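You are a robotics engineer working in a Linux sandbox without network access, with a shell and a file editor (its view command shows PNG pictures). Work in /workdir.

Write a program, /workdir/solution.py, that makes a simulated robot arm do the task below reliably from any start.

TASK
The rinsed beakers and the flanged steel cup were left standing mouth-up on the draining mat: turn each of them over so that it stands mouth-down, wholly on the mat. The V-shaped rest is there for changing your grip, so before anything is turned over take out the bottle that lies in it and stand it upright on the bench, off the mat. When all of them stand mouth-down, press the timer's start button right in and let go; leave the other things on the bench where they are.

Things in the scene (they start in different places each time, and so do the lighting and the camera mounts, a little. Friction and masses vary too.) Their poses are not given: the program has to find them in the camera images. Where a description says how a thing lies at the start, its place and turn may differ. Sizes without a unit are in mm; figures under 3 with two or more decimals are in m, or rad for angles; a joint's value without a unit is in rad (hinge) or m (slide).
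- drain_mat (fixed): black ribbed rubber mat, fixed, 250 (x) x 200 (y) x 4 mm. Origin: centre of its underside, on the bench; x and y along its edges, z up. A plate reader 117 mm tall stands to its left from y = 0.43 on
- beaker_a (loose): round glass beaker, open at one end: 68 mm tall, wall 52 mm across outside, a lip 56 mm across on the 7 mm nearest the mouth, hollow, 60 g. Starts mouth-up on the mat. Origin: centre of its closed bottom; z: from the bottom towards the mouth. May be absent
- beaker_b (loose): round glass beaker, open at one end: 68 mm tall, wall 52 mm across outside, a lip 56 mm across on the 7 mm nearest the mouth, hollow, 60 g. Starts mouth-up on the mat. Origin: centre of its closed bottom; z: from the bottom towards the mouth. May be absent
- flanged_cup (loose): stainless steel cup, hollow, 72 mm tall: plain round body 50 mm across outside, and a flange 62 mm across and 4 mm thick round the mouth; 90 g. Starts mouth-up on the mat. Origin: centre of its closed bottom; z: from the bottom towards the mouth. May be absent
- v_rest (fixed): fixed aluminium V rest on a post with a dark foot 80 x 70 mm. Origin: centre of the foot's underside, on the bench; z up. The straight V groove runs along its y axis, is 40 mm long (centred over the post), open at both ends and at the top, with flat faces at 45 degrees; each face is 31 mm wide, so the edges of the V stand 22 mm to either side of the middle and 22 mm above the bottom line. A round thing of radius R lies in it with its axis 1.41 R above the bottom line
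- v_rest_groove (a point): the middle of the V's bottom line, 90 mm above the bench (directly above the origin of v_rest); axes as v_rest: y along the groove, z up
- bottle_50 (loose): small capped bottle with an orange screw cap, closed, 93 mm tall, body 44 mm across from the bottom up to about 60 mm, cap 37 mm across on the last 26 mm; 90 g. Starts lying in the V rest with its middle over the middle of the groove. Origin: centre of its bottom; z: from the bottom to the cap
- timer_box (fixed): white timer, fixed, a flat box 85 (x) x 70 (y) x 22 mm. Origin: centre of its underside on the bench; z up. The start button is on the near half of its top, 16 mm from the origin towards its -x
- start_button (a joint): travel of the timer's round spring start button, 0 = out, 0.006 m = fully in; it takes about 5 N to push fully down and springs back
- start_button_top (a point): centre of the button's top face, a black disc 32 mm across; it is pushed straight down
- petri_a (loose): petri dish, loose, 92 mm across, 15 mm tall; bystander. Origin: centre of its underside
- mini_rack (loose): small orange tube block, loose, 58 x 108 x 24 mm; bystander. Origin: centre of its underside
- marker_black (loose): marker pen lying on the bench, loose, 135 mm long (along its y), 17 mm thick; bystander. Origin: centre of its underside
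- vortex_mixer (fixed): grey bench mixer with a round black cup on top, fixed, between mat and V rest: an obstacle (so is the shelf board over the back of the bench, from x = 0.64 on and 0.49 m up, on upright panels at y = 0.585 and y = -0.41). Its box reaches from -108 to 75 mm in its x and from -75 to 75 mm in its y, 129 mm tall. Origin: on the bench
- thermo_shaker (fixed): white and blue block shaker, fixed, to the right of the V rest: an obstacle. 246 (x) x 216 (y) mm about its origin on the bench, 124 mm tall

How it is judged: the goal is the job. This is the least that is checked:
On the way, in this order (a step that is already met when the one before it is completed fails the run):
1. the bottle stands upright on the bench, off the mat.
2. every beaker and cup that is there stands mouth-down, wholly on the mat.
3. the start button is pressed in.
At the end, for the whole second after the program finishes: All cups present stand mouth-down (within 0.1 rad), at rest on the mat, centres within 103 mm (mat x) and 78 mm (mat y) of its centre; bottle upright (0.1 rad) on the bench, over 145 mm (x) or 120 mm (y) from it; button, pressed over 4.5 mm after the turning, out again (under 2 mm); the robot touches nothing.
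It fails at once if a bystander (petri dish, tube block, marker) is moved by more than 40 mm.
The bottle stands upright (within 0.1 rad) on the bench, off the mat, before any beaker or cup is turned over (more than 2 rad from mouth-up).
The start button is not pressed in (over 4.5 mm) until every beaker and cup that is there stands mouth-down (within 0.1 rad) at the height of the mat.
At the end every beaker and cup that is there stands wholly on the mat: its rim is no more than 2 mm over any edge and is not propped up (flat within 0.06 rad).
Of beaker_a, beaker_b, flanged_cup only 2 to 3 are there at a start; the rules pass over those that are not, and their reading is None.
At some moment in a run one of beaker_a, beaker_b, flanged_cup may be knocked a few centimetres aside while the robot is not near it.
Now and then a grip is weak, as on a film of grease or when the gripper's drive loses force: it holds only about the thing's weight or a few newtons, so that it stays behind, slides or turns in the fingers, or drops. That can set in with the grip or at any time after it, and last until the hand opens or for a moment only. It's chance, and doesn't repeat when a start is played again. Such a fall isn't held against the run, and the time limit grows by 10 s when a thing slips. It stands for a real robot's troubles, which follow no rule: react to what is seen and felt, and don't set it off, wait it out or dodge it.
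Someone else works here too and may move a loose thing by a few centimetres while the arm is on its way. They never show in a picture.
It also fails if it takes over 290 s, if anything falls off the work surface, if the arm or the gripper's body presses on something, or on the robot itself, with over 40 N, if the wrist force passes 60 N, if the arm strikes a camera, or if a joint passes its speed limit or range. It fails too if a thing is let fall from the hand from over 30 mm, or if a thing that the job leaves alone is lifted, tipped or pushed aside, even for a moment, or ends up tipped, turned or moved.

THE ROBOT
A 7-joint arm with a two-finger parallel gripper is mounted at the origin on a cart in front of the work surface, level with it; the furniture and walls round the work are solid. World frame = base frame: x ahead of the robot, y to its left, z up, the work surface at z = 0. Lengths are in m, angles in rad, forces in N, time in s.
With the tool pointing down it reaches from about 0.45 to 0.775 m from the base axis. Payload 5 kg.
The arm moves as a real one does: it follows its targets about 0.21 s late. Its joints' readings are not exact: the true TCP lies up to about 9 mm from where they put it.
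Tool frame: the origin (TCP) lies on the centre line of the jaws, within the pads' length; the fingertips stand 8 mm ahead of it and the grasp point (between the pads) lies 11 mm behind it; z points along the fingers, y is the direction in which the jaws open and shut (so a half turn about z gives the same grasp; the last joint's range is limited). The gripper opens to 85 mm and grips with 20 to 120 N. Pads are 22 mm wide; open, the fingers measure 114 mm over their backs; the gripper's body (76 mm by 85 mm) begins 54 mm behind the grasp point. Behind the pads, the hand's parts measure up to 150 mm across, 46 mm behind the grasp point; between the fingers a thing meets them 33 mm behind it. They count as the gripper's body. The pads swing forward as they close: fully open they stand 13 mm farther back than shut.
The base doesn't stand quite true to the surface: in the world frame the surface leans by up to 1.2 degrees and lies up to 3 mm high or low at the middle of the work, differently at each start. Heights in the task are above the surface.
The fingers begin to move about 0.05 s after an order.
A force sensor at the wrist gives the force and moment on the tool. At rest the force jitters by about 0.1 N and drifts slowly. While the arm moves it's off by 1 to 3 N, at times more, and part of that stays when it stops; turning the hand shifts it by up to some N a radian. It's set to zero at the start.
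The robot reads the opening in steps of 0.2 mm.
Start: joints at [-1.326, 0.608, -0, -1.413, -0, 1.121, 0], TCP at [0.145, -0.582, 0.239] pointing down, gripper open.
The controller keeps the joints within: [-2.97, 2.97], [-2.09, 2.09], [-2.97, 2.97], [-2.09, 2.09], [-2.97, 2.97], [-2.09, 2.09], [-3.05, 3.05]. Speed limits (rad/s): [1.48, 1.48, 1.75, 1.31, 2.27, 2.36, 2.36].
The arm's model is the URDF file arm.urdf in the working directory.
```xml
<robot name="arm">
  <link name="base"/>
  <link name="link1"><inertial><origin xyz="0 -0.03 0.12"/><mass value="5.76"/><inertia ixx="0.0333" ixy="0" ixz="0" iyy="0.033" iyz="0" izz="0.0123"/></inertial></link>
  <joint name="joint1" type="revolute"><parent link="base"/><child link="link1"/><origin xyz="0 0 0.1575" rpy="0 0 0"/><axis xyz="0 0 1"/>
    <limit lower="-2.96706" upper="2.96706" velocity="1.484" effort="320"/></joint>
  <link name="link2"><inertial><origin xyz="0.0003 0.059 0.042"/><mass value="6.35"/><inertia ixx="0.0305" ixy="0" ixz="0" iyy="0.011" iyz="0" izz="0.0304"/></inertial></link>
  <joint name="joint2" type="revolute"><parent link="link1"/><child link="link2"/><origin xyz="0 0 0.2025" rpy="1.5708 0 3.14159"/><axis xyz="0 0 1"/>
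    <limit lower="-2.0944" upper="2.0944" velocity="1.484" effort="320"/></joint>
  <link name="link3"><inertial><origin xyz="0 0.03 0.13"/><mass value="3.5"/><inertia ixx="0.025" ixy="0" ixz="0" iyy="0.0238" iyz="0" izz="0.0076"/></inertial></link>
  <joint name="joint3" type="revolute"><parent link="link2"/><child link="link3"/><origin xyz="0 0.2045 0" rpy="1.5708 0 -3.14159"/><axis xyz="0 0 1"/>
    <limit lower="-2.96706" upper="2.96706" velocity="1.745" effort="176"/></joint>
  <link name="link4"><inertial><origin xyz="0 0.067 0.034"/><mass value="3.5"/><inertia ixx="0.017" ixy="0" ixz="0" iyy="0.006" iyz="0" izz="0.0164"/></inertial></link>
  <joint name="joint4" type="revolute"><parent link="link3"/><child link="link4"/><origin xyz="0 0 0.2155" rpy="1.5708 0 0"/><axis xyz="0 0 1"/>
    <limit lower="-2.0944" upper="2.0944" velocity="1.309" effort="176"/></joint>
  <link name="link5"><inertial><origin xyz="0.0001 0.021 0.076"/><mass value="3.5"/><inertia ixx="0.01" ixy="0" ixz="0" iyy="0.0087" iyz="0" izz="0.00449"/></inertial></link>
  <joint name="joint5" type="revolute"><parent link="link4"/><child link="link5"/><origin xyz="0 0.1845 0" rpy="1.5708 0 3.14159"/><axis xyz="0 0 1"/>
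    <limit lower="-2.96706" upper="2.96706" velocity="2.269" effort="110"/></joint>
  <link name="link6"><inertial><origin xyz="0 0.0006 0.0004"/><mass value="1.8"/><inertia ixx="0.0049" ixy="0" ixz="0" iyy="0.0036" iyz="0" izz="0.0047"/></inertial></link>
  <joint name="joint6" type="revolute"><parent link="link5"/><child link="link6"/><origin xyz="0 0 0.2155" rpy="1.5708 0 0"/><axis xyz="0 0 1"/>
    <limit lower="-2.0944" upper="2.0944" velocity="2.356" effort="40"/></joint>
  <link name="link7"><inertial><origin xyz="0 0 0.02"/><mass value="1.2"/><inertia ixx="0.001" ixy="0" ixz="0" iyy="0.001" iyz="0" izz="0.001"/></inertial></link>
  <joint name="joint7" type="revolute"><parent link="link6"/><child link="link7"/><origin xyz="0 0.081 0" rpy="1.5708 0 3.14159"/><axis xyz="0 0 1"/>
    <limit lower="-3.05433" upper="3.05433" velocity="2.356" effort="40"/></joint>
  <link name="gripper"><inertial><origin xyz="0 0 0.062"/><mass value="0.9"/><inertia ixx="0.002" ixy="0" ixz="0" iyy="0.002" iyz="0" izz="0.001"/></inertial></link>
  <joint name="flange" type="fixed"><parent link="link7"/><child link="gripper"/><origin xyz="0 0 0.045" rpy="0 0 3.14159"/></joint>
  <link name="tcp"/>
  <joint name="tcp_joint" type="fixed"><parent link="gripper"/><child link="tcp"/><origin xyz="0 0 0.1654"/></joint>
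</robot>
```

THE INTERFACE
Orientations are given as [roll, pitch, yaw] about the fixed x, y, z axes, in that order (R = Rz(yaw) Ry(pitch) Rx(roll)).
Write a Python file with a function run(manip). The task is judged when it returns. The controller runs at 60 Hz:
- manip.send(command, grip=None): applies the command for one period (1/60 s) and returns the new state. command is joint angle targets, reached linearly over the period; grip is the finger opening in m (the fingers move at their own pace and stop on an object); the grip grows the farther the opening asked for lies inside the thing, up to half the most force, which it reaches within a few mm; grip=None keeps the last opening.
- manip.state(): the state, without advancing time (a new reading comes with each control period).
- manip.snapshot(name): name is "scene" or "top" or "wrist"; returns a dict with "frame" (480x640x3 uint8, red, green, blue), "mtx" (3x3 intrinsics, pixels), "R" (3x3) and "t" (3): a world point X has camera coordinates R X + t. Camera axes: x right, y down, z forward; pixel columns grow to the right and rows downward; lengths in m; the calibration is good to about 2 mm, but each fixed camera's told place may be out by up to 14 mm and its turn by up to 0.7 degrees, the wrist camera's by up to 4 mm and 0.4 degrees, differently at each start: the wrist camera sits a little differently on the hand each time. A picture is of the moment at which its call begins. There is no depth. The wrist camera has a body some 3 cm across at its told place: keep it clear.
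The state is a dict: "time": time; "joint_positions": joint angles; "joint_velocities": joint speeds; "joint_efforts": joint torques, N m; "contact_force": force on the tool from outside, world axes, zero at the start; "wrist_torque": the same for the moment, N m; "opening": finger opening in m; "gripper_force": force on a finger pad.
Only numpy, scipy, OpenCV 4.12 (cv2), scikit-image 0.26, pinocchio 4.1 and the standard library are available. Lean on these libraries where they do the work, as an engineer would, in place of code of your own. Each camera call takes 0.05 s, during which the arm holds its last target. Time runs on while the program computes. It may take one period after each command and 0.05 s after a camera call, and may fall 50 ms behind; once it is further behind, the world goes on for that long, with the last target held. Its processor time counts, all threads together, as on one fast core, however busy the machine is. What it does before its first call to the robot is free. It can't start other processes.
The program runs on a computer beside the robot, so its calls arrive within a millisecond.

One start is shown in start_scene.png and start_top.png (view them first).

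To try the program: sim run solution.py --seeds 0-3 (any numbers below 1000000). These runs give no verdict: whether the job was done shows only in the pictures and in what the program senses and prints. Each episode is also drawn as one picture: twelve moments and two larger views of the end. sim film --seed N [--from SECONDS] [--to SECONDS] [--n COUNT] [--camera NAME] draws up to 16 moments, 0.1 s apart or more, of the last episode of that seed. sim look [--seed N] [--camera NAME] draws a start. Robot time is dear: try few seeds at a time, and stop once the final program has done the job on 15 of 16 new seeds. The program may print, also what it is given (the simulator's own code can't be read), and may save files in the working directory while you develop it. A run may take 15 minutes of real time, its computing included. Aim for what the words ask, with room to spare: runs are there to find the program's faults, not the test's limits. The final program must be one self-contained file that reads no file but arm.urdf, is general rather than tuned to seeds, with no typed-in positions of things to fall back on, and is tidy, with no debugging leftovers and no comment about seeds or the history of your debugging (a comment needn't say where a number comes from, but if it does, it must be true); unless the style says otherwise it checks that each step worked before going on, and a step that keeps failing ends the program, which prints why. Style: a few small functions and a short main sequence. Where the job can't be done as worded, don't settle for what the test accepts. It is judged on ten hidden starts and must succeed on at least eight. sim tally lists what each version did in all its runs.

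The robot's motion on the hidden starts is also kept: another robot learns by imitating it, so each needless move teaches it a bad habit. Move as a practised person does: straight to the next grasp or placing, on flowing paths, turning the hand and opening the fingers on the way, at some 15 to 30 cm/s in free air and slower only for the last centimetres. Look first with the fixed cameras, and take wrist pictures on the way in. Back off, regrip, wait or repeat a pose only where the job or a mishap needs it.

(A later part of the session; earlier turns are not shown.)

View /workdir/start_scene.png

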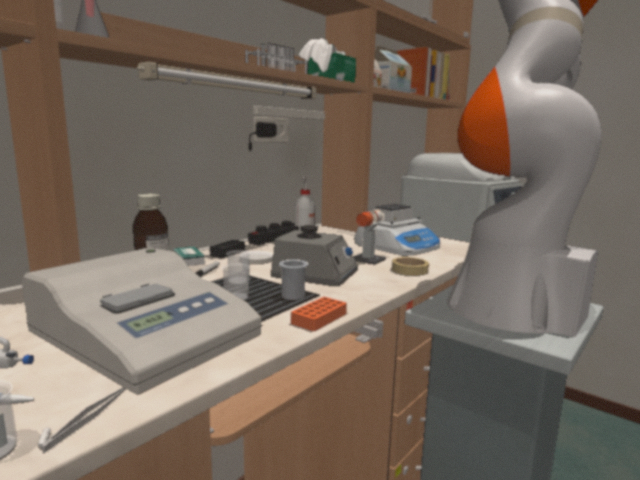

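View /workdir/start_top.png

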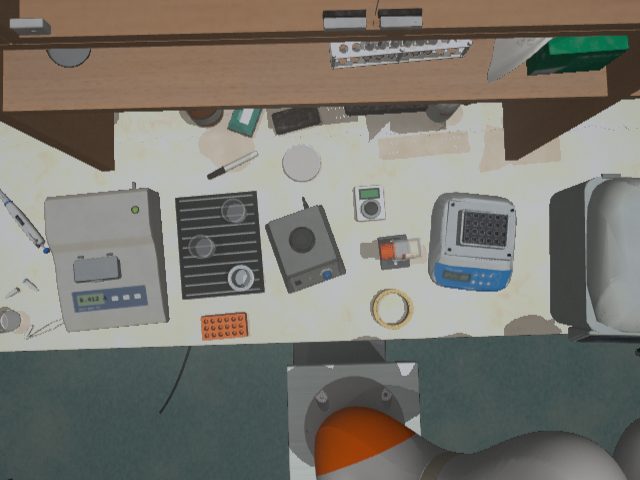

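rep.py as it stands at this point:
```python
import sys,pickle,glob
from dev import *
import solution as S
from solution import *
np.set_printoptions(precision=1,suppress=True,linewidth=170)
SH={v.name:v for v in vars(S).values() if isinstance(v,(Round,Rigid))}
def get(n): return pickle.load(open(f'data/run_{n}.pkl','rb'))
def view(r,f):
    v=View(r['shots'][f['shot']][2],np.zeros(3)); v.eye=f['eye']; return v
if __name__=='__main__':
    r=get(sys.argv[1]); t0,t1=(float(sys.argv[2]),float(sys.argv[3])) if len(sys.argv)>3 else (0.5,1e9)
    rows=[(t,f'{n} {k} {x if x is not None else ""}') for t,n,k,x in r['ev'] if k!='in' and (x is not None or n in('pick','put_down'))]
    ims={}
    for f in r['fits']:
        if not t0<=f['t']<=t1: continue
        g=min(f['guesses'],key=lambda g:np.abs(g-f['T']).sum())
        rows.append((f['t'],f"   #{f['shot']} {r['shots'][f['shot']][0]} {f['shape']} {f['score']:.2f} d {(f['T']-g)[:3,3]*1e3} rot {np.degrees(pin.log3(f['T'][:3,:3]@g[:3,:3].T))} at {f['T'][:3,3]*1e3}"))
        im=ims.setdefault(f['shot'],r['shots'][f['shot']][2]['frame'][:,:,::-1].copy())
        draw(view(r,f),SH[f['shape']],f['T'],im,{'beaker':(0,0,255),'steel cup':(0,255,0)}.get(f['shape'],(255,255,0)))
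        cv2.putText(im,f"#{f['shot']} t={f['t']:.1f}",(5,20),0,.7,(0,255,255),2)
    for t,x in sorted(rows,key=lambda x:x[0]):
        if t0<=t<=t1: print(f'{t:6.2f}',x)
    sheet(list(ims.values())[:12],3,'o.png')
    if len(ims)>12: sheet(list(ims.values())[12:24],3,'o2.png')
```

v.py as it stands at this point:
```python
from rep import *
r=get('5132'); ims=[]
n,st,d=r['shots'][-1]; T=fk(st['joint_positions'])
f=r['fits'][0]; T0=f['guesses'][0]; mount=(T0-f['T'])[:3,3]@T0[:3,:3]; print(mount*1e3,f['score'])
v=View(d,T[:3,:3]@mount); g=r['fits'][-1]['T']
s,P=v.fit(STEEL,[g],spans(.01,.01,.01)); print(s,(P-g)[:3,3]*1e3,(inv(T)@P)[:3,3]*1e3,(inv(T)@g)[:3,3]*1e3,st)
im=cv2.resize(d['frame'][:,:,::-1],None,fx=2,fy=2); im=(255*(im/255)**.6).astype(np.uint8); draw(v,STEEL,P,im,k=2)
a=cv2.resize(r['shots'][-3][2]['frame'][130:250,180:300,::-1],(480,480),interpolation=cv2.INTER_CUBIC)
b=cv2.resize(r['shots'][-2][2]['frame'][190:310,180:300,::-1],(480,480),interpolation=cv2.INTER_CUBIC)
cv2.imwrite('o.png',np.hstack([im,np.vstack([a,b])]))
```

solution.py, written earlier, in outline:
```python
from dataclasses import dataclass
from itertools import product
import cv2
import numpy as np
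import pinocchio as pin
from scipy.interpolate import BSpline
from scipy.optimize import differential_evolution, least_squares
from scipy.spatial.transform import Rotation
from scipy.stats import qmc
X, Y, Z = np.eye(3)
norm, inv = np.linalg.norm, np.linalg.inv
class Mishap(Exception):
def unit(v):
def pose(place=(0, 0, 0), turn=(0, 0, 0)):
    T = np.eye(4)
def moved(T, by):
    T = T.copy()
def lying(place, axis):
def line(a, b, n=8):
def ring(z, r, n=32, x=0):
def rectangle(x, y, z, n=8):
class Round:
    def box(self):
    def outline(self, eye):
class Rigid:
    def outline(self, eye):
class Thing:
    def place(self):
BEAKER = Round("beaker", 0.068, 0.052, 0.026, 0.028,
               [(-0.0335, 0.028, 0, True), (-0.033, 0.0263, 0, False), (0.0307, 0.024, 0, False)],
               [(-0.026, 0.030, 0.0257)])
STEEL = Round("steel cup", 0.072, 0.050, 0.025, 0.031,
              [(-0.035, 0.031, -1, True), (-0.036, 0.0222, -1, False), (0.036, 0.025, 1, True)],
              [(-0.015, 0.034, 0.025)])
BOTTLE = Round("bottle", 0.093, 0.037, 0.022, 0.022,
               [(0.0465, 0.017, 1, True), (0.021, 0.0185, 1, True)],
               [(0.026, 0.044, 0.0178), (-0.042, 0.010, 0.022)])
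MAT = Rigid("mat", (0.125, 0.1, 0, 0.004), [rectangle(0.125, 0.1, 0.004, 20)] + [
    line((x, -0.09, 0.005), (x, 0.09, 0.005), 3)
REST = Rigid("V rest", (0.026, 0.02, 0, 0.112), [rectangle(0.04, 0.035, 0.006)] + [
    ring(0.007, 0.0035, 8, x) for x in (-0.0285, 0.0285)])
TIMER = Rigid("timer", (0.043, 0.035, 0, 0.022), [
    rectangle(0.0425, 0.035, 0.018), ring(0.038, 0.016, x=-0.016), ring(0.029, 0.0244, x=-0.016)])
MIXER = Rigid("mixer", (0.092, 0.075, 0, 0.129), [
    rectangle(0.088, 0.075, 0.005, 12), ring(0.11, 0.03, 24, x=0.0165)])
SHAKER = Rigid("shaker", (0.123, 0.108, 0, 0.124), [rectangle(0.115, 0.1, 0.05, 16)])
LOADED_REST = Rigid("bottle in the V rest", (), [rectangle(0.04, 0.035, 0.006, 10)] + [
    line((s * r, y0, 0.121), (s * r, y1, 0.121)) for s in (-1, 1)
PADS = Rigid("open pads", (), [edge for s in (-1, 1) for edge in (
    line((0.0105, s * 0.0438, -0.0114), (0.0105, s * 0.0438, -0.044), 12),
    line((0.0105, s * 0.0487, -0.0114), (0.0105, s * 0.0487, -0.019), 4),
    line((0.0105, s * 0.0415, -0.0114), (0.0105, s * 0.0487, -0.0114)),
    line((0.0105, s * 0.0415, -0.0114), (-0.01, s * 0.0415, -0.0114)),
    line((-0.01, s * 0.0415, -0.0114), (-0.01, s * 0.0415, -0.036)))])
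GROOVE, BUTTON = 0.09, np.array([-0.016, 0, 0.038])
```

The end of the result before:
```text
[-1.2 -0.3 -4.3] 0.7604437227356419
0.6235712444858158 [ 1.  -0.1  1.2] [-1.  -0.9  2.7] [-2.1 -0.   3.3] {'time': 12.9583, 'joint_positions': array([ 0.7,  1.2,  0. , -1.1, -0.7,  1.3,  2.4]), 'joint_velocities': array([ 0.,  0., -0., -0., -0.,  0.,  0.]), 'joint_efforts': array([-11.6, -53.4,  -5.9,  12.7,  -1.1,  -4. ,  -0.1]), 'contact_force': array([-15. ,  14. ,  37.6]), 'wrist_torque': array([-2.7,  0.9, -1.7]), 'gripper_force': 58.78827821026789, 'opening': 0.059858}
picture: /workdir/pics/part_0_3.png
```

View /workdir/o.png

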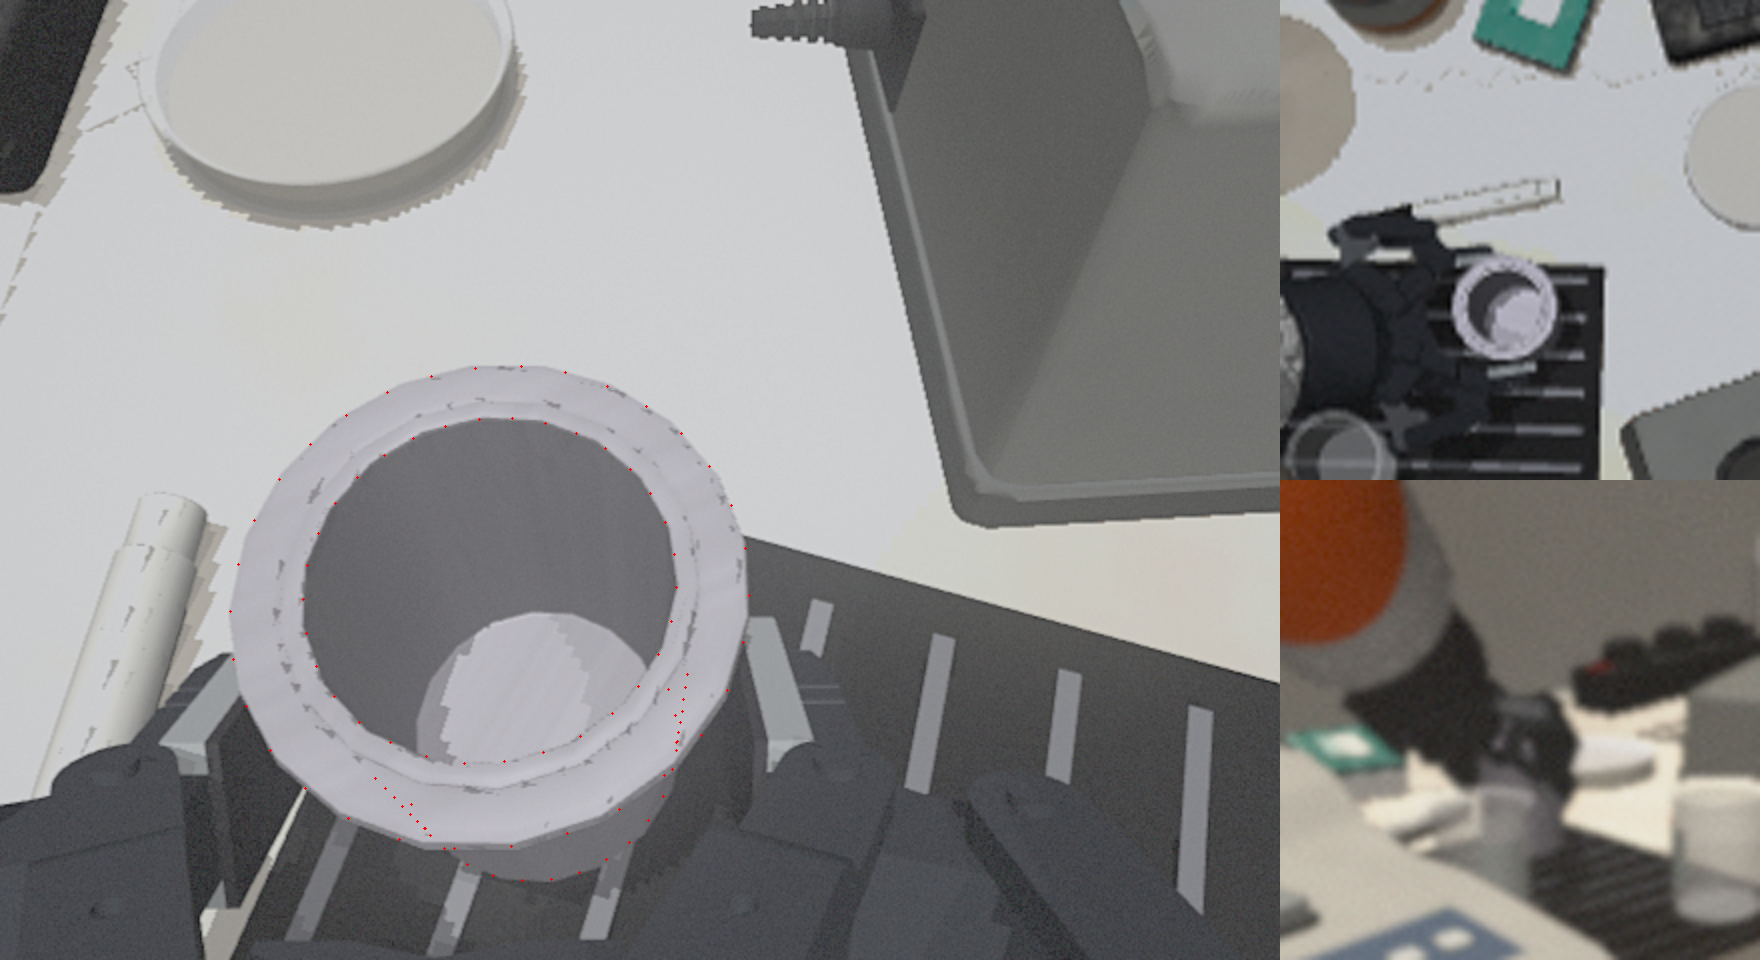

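```bash
cd /workdir; cat > probe.py <<'E'
import sys, pickle, numpy as np
sys.path.insert(0,'/workdir')
from solution import *
np.set_printoptions(precision=1,suppress=True,linewidth=170)
def run(manip):
    arm,b=Arm(manip),Bench(manip); out=[]
    def wait(n=35):
        for _ in range(n): arm.step(arm.q)
    def shot(tag):
        wait(); v=arm.look(); out.append((tag,v.frame,v.eye,v.lens,arm.seen_from)); return v
    print('mount',arm.mount*1e3)
    try:
        # bottle from two ranges on both sides
        for way,g in((1,grasp(.0355,np.radians(50),.006,1)),):
            T=b.bottle.pose@g
            arm.travel(hover(T,1.6),b.obstacles()); v=shot('bottle'); b.realign(v,b.rest,.035); T=b.bottle.pose@g
            arm.follow([knot(arm.tool),knot(hover(T,1)),knot(hover(T,.5))],.1); shot('bottle'); arm.inside=True
        btn=(b.timer.pose@[*BUTTON,1])[:3]
        for a in(1.5,-1.5):
            T=pose(btn+[-.02,0,0],a*Z)@pose(turn=np.pi*X)
            arm.opening=0.085; arm.travel(hover(T,.8),b.obstacles()); v=shot('timer')
            s,P=v.fit(TIMER,[b.timer.pose],spans(.02,.02,.012,.06),2048); print('timer',a,round(s,2),(P@[*BUTTON,1])[:3]*1e3)
        T=moved(T,(P@[*BUTTON,1])[:3]-T[:3,3]+.014*Z); arm.opening=0; wait(); arm.enter(T); wait()
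        prof=[]
        for d in np.arange(0,.02,.0001):
            arm.step(joints(moved(T,-d*Z)[None])[0]); prof.append((fk(arm.state['joint_positions'])[2,3]*1e3,arm.force[2]))
            if prof[-1][1]-prof[0][1]>10: break
        arm.halt(); print(np.array(prof)[::5].T)
        cup=[c for c in b.cups if c.shape is STEEL][0]; arm.opening=.074
        def tool(al,s,d): return pose(cup.place,np.radians(110)*Z)@pose(turn=np.pi*X)@grasp(.036-s*1e-3,np.pi-np.radians(al),d*1e-3,-1)
        arm.travel(hover(tool(55,36,4),1.3),b.obstacles()); v=shot('steel'); b.locate(v,cup,spans(.03,.03,.012),tries=2048); print(cup.place*1e3)
        for al,s,d in[(60,38,5),(55,35,4),(55,39,5),(55,31,6),(50,32,3),(50,35,3),(50,29,5),(45,28,2),(45,32,2),(45,25,4)]:
            T=tool(al,s,d); arm.follow([knot(arm.tool),knot(hover(T,.6)),knot(hover(T,.5))],.1); v=shot('steel'); b.locate(v,cup,spans(.006,.006,.005)); T=tool(al,s,d)
            arm.enter(moved(T,-.004*T[:3,2]),.05); wait(20); arm.follow([knot(moved(T,-k*T[:3,2])) for k in(.004,.002,0)],.02); wait(20); f0=arm.force; first=None
            for o in np.arange(.066,.0485,-.0003):
                arm.opening=o; arm.step(arm.q)
                if first is None and (arm.state['gripper_force']>1 or norm(arm.force-f0)>1.5): first=arm.state['opening']*1e3
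                if norm(arm.force-f0)>10: break
            wait(8); print(al,s,d,'cup',cup.place*1e3,'first',first,'o %.1f gf %.0f'%(arm.state['opening']*1e3,arm.state['gripper_force']),f0,arm.force-f0); shot('grip'); arm.set_fingers(.074)
    except Mishap as e: print(e)
    finally: pickle.dump(out,open('/workdir/data/probe.pkl','wb'))
E
sim run probe.py --seeds 4
```

View /workdir/pics/part_0_3.png

```text
seed 4: ran (17.51 s, 0.2 s of it while the program computed)
  peaks (forces smoothed over 0.04 s; joint_speed as a share of its limit): {'wrist_N': 51.58, 'joint_speed': 0.7}
  printed:
    mount [-1.2 -0.3 -4.3]
    timer 1.5 0.72 [576.2  -8.   43.4]
    timer -1.5 0.65 [576.4  -4.7  44.3]
    [[58.3 58.3 58.1 57.8 57.4 56.9 56.4 56.  55.5 55.  54.5 54.  53.5 53.  52.5 52.1 51.6 51.1 50.6]
     [ 0.   0.2  0.1  0.2  0.3  0.1  1.6  1.7  2.3  2.6  2.6  3.   3.4  3.4  3.9  4.2  4.7  4.7  4.9]]
    [563.8 261.8  43.4]
    the hand ran into something
seed 4 drawn, picture: /workdir/pics/film_26_4.png
1 run
```

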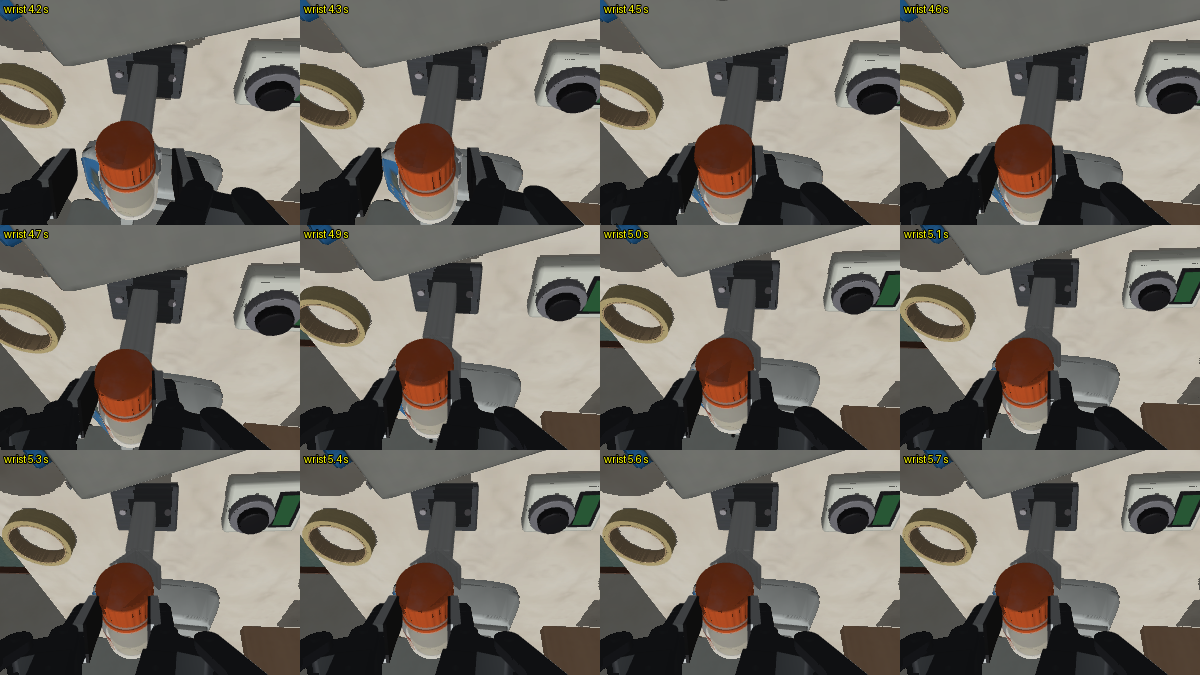

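```bash
cd /workdir; sim film --seed 4 --from 15.8 --to 16.5 --n 4 --camera top; cp pics/part_0_4.png o2.png 2>/dev/null; ls -t pics | head -3
```

View /workdir/pics/film_26_4.png

```text
picture: /workdir/pics/part_1_4.png
part_1_4.png
film_26_4.png
part_0_3.png
```

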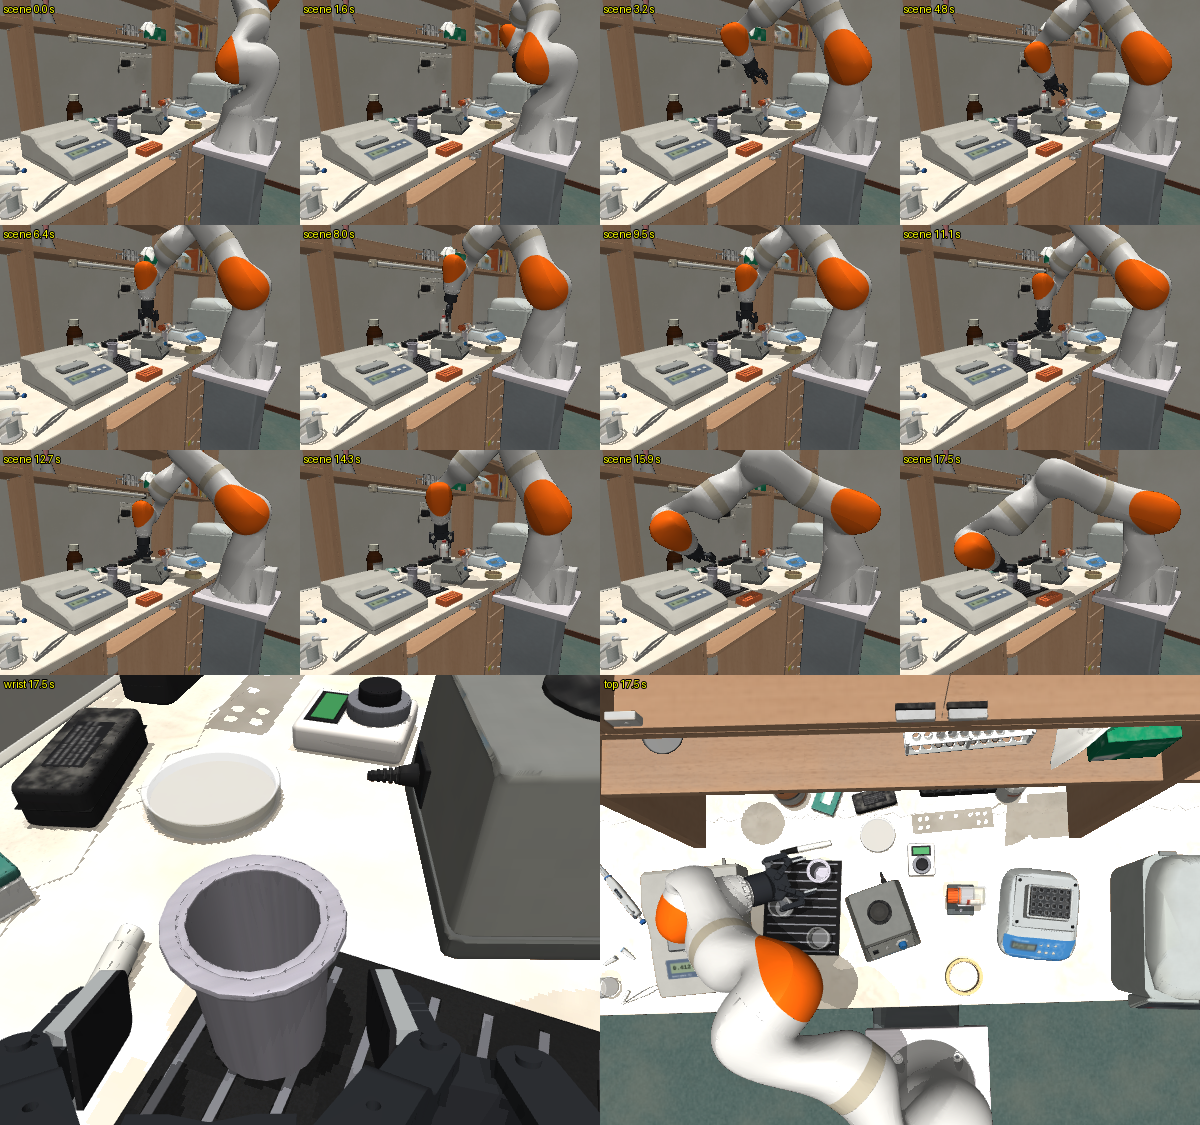

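```bash
cd /workdir; cat > probe.py <<'E'
import sys, pickle, numpy as np
sys.path.insert(0,'/workdir')
from solution import *
np.set_printoptions(precision=1,suppress=True,linewidth=170)
def run(manip):
    arm,b=Arm(manip),Bench(manip); out=[]
    def wait(n=35):
        for _ in range(n): arm.step(arm.q)
    def shot(tag,P=None):
        wait(); v=arm.look(); out.append((tag,v.frame,v.eye,v.lens,arm.seen_from,P)); return v
    def go(T): arm.follow([knot(arm.tool),(knot(arm.tool)+knot(T))/2,knot(T)],.1)
    def multi(tag,T,P):
        for k,y in((1.5,-.04),(1.5,.04),(1.,0)): go(moved(hover(T,k),y*T[:3,1])); v=shot(tag,P)
        return v
    print('mount',arm.mount*1e3)
    try:
        g=grasp(.0355,np.radians(50),.006,1); T=best_pose(arm,b,b.bottle,b.bottle.pose[None],[0],g)[2]
        arm.travel(hover(T,1.5),b.obstacles()); v=multi('bottle',T,(b.bottle.pose,b.rest.pose)); b.realign(v,b.rest,.035)
        cup=[c for c in b.cups if c.shape is BEAKER][0]
        T=best_pose(arm,b,cup,cup.pose[None],[0],grasp(-.004,np.pi-np.radians(45),.005,-1))[2]
        arm.travel(hover(T,1.5),b.obstacles()); multi('beaker',T,cup.pose)
        cup=[c for c in b.cups if c.shape is STEEL][0]; arm.opening=.074
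        G=lambda al,s,d:grasp(.036-s*1e-3,np.pi-np.radians(al),d*1e-3,-1)
        c,P,T=best_pose(arm,b,cup,cup.pose[None],[0],G(60,34,5)); print(c); cup.pose=P
        arm.travel(hover(T,1.5),b.obstacles()); v=multi('steel',T,cup.pose); b.locate(v,cup,spans(.03,.03,.012),tries=2048); print(cup.place*1e3)
        for al,s,d in[(60,38,5),(60,32,5),(55,35,4),(55,30,4),(55,40,5),(50,32,3),(50,27,3),(45,28,2),(45,22,2),(45,38,5)]:
            T=cup.pose@G(al,s,d)
            print(al,s,d,'room',clearances(joints(T[None]),.074,b.obstacles(cup,b.mat)).min().round(3),'slack',slack(joints(hover(T,.5)[None])))
            if slack(joints(hover(T,.5)[None]))[0]<.02: continue
            go(hover(T,.5)); v=shot('near',cup.pose); b.locate(v,cup,spans(.006,.006,.005)); T=cup.pose@G(al,s,d)
            go(hover(T,.15)); wait(20); f0=arm.force
            for k in np.arange(.15,0,-.003):
                arm.step(joints(hover(T,k)[None])[0])
                if norm(arm.force-f0)>5: print('   blocked',k); arm.halt(); break
            wait(15); f0=arm.force; first=None
            for o in np.arange(.068,.0485,-.0003):
                arm.opening=o; arm.step(arm.q)
                if first is None and (arm.state['gripper_force']>1 or norm(arm.force-f0)>1.5): first=arm.state['opening']*1e3
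                if norm(arm.force-f0)>8 or arm.state['gripper_force']>15: break
            wait(8); print('    cup',cup.place*1e3,'first',first,'o %.1f gf %.0f'%(arm.state['opening']*1e3,arm.state['gripper_force']),(arm.force-f0)@T[:3,:3]); shot('grip',cup.pose); arm.set_fingers(.074)
    except Mishap as e: print(e)
    finally: pickle.dump(out,open('/workdir/data/probe.pkl','wb'))
E
cp data/probe.pkl data/probe0.pkl; sim run probe.py --seeds 3
```

```text
seed 3: ran (10.17 s, 0.39 s of it while the program computed)
  peaks (forces smoothed over 0.04 s; joint_speed as a share of its limit): {'wrist_N': 1.89, 'joint_speed': 0.61}
  printed:
    mount [-1.  -0.4  0.5]
    the way there is out of reach
seed 3 drawn, picture: /workdir/pics/film_27_3.png
1 run
```

```bash
cd /workdir; python - <<'E'
s=open('probe.py').read()
s=s.replace("for k,y in((1.5,-.04),(1.5,.04),(1.,0)): go(moved(hover(T,k),y*T[:3,1])); v=shot(tag,P)","w=np.sign((T[:3,3]-.29*T[:3,2])@T[:3,1])\n        for k,y in((1.25,0),(1.4,.06),(.8,0)): go(moved(hover(T,k),w*y*T[:3,1])); v=shot(tag,P)")
s=s.replace("hover(T,1.5)","hover(T,1.25)")
open('probe.py','w').write(s)
E
sim run probe.py --seeds 3
```

```text
seed 3: ran (62.33 s, 0.17 s of it while the program computed)
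  peaks (forces smoothed over 0.04 s; joint_speed as a share of its limit): {'wrist_N': 14.72, 'joint_speed': 0.7}
  printed:
    mount [-1.  -0.4  0.5]
    2.421361328858752
    [361.1 261.7  37.8]
    60 38 5 room 0.025 slack [0.2]
        cup [362.3 261.2  36.9] first 60.896 o 59.5 gf 42 [ 3.8  2.1 -9. ]
    60 32 5 room 0.02 slack [0.2]
        cup [362.7 261.5  36.7] first 60.896 o 59.5 gf 42 [ 3.8  2.2 -8.3]
    55 35 4 room 0.03 slack [0.1]
        cup [362.4 261.9  37. ] first 60.896 o 59.7 gf 34 [ 3.7  2.5 -9.6]
    55 30 4 room 0.025 slack [0.1]
        cup [362.4 262.3  37.3] first 60.896 o 59.7 gf 34 [ 3.6  2.7 -9.1]
    55 40 5 room 0.034 slack [0.1]
        cup [362.2 262.4  37.1] first 60.896 o 59.7 gf 35 [  3.5   2.5 -10. ]
    50 32 3 room 0.029 slack [0.1]
        cup [362.5 262.   36.9] first 60.723 o 59.7 gf 34 [  3.5   3.1 -12.4]
    50 27 3 room 0.024 slack [0.1]
        cup [362.3 262.5  37.4] first 60.723 o 59.7 gf 34 [  3.4   3.1 -11.8]
    45 28 2 room 0.027 slack [0.1]
        cup [362.3 262.5  37.1] first 60.723 o 59.9 gf 27 [  2.7   3.9 -13.6]
    45 22 2 room 0.02 slack [0.1]
        cup [362.1 262.8  37.5] first 60.723 o 59.9 gf 27 [  2.7   3.4 -12.7]
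    45 38 5 room 0.035 slack [0.1]
        cup [361.7 262.9  37.3] first 60.896 o 59.9 gf 29 [  3.3   3.5 -13.7]
seed 3 drawn, picture: /workdir/pics/film_28_3.png
1 run
```

```bash
cd /workdir; cat > v.py <<'E'
from rep import *
o=pickle.load(open('data/probe.pkl','rb'))
g=[(255*(x[1][:,:,::-1]/255)**.6).astype(np.uint8) for x in o if x[0]=='grip']
sheet([cv2.resize(g[i][100:,:540],None,fx=1.8,fy=1.8,interpolation=cv2.INTER_CUBIC) for i in(0,1,6,8)],2,'o.png')
E
python v.py
```

View /workdir/o.png

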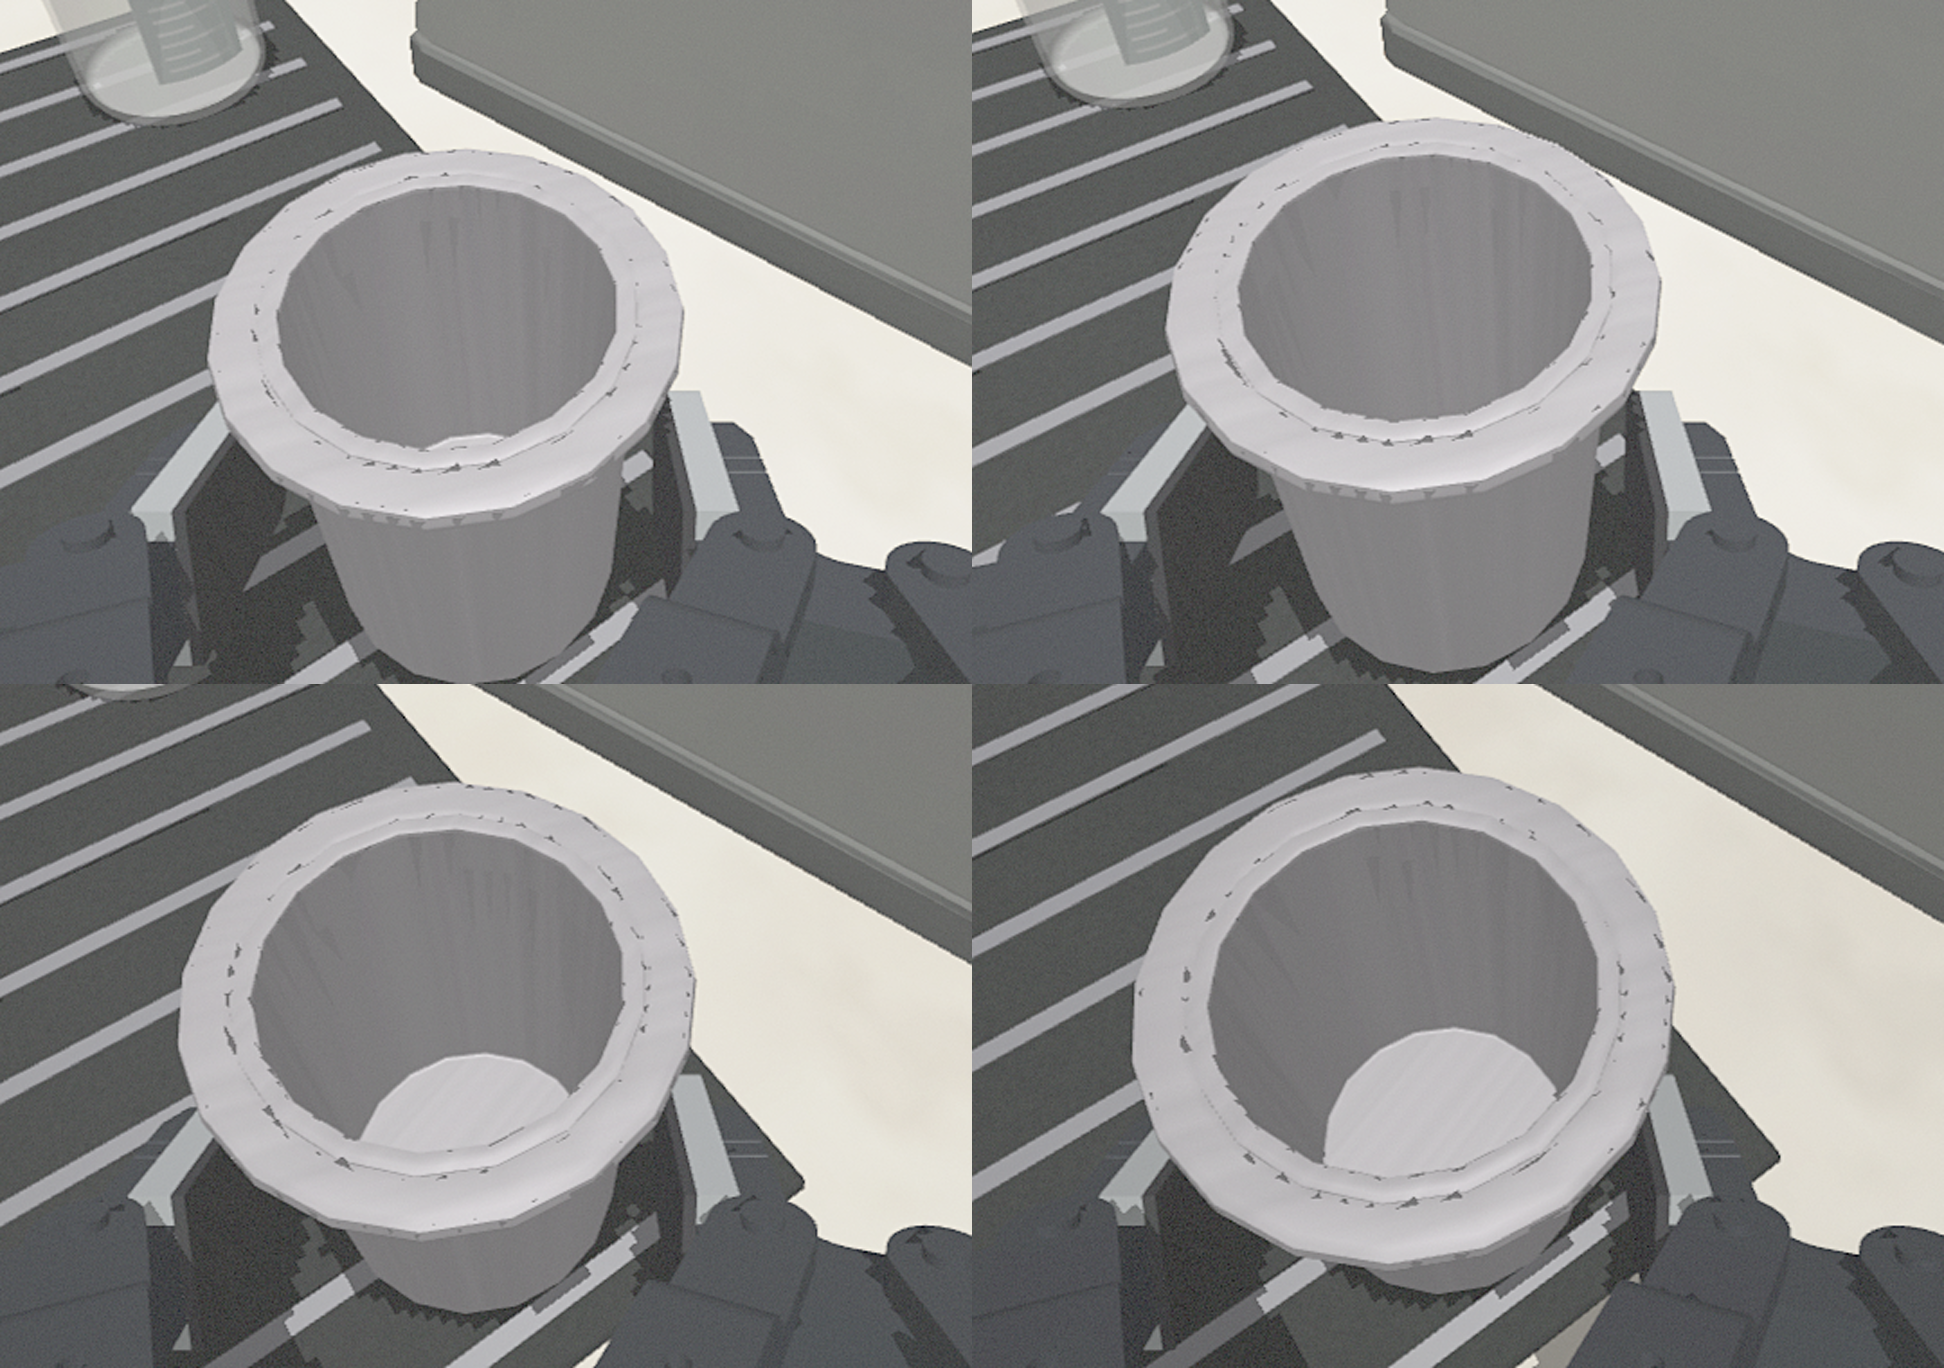

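```bash
cd /workdir; cat > cal.py <<'E'
from rep import *
from scipy.optimize import minimize
np.set_printoptions(precision=2)
o=pickle.load(open('data/probe.pkl','rb'))
def mk(x):
    v=View(dict(frame=x[1],R=np.eye(3),t=np.zeros(3),mtx=np.eye(3)),np.zeros(3)); v.eye,v.lens=x[2],x[3]; return v
def sc(v,shape,T,sl=1.5): return v.scorer(shape,T,np.zeros((1,6)))(np.zeros((1,1)),sl)[0]
ims=[]
def calib(model,p,views,T,step=.5,rot=None):
    p=np.array(p,float)
    r=[v.fit(model(p*1e-3),[T],spans(.02,.02,.012),2048) for v in views]
    print('before',[(round(s,2),P[:3,3]*1e3) for s,P in r])
    T=r[-1][1]; x=np.r_[T[:3,3]*1e3,0,0,p]
    def P(x): Q=pose(x[:3]*1e-3,np.r_[x[3:5],0]*.01)@moved(T,-T[:3,3]); return Q
    for sl in(4,4,2,1.5,1.5):
        x=minimize(lambda x:-np.mean([sc(v,model(x[5:]*1e-3),P(x),sl) for v in views])+.002*(x[3:5]**2).sum(),x,method='Nelder-Mead',options=dict(initial_simplex=np.vstack([x,x+np.diag(np.r_[2,2,2,.5,.5,np.full(len(p),step)])]),maxfev=900,adaptive=True)).x
    print('pose',x[:5],'params',x[5:])
    r=[v.fit(model(x[5:]*1e-3),[moved(T,np.array([.003,-.002,.002]))],spans(.02,.02,.012),2048) for v in views]
    print('after',[(round(s,2),Q[:3,3]*1e3) for s,Q in r])
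    for v in views[:3]:
        im=v.frame[:,:,::-1].copy(); im=cv2.resize(im,None,fx=2.5,fy=2.5,interpolation=cv2.INTER_CUBIC); draw(v,model(x[5:]*1e-3),P(x),im,(255,255,0),2.5)
        u=(v.pixels(P(x)[:3,3])*2.5).astype(int); u=np.clip(u,300,[1300,900]); ims.append(im[u[1]-300:u[1]+300,u[0]-300:u[0]+300])
V=lambda tag:[mk(x) for x in o if x[0]==tag]
G=lambda tag:[x[5] for x in o if x[0]==tag][0]
if __name__=='__main__':
  calib(lambda p:Round('b',0,0,0,0,[(.046,p[0],1,True),(p[1],p[2],0,True),(p[5],p[6],0,True)],[(.026,.044,p[3]),(-.042,.005,p[4])]),[17.5,21,18.5,18.3,22,-45,21],V('bottle'),G('bottle')[0])
  calib(lambda p:Rigid('v',(),[rectangle(p[0],p[1],.006)]+[ring(p[2],p[3],8,s*p[4]) for s in(-1,1)]+[line((s*p[5],p[6],.008),(s*p[5],p[6],.05)) for s in(-1,1)]+[line((-p[5],p[6],.006),(p[5],p[6],.006),4)]),[40,35,7,3.5,28.5,13,13],V('bottle'),G('bottle')[1])
  calib(lambda p:Round('b',0,0,0,0,[(-.0335,p[0],0,True),(p[1],p[2],0,False),(p[3],p[4],0,False)],[(-.026,.03,p[5])]),[28,-33,26.3,30.7,24,25.7],V('beaker'),G('beaker'))
  calib(lambda p:Round('b',0,0,0,0,[(-.035,p[0],-1,True),(p[1],p[2],-1,False),(p[3],p[4],1,True)],[(-.015,.034,p[5])]),[31,-36,22.2,36,25,25],V('steel')+V('near')[:1],G('steel'))
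  sheet(ims,3,'o.png')
  r=get('8963'); print([ (st['time'],st['opening'],st['gripper_force']) for n,st,d in r['shots'][-3:]],[(s['opening'],round(s['gripper_force'])) for q,g,s in r['log'][-8:]])
E
OMP_NUM_THREADS=1 python cal.py | sed 's/np.float64//g;s/array//g'
```

View /workdir/o.png

```text
before [((0.62), ([439.61, -51.32, 124.1 ])), ((0.61), ([440.57, -52.04, 124.44])), ((0.57), ([439.51, -52.25, 123.01]))]
pose [439.31 -53.37 122.77  -1.02   0.04] params [ 17.72  21.36  19.32  18.57  22.01 -44.63  21.01]
after [((0.64), ([439.34, -52.97, 122.78])), ((0.64), ([439.39, -54.43, 122.6 ])), ((0.6), ([439.47, -53.11, 122.47]))]
before [((0.56), ([440.93, -54.49,   1.5 ])), ((0.52), ([438.76, -58.84,  -2.68])), ((0.54), ([441.08, -54.47,   1.52]))]
pose [440.79 -56.57   0.77  -0.28  -0.36] params [40.2  33.71  9.35  4.32 28.38 13.48 14.17]
after [((0.67), ([440.75, -56.34,   0.71])), ((0.57), ([438.3 , -61.33,  -3.86])), ((0.66), ([440.72, -56.77,   0.4 ]))]
before [((0.64), ([448.49, 348.46,  38.31])), ((0.65), ([448.69, 347.78,  37.83])), ((0.64), ([448.33, 348.96,  38.15]))]
pose [449.12 349.23  37.11   0.35  -2.4 ] params [ 28.11 -33.62  26.44  32.34  23.62  25.48]
after [((0.66), ([448.43, 349.18,  36.52])), ((0.65), ([448.17, 348.53,  35.99])), ((0.65), ([448.42, 349.63,  36.55]))]
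before [((0.68), ([362.79, 261.28,  36.05])), ((0.63), ([362.54, 260.5 ,  36.44])), ((0.65), ([361.23, 261.79,  37.7 ])), ((0.65), ([362.31, 261.18,  36.96]))]
pose [361.8  261.9   38.42   1.22  -1.37] params [ 30.67 -35.17  22.14  35.53  24.86  24.93]
after [((0.73), ([361.17, 261.91,  38.21])), ((0.67), ([361.86, 261.16,  38.28])), ((0.69), ([360.91, 261.79,  38.86])), ((0.69), ([360.95, 261.75,  38.87]))]
[(4.8417, 0.029410000000000002, 58.598873019218445), (4.8917, 0.029410000000000002, 59.95762288570404), (4.9417, 0.029410000000000002, 59.37044084072113)] [(0.034427, 60), (0.034427, 60), (0.034427, 60), (0.034427, 60), (0.034427, 60), (0.033908, 53), (0.031313, 31), (0.029410000000000002, 59)]
```

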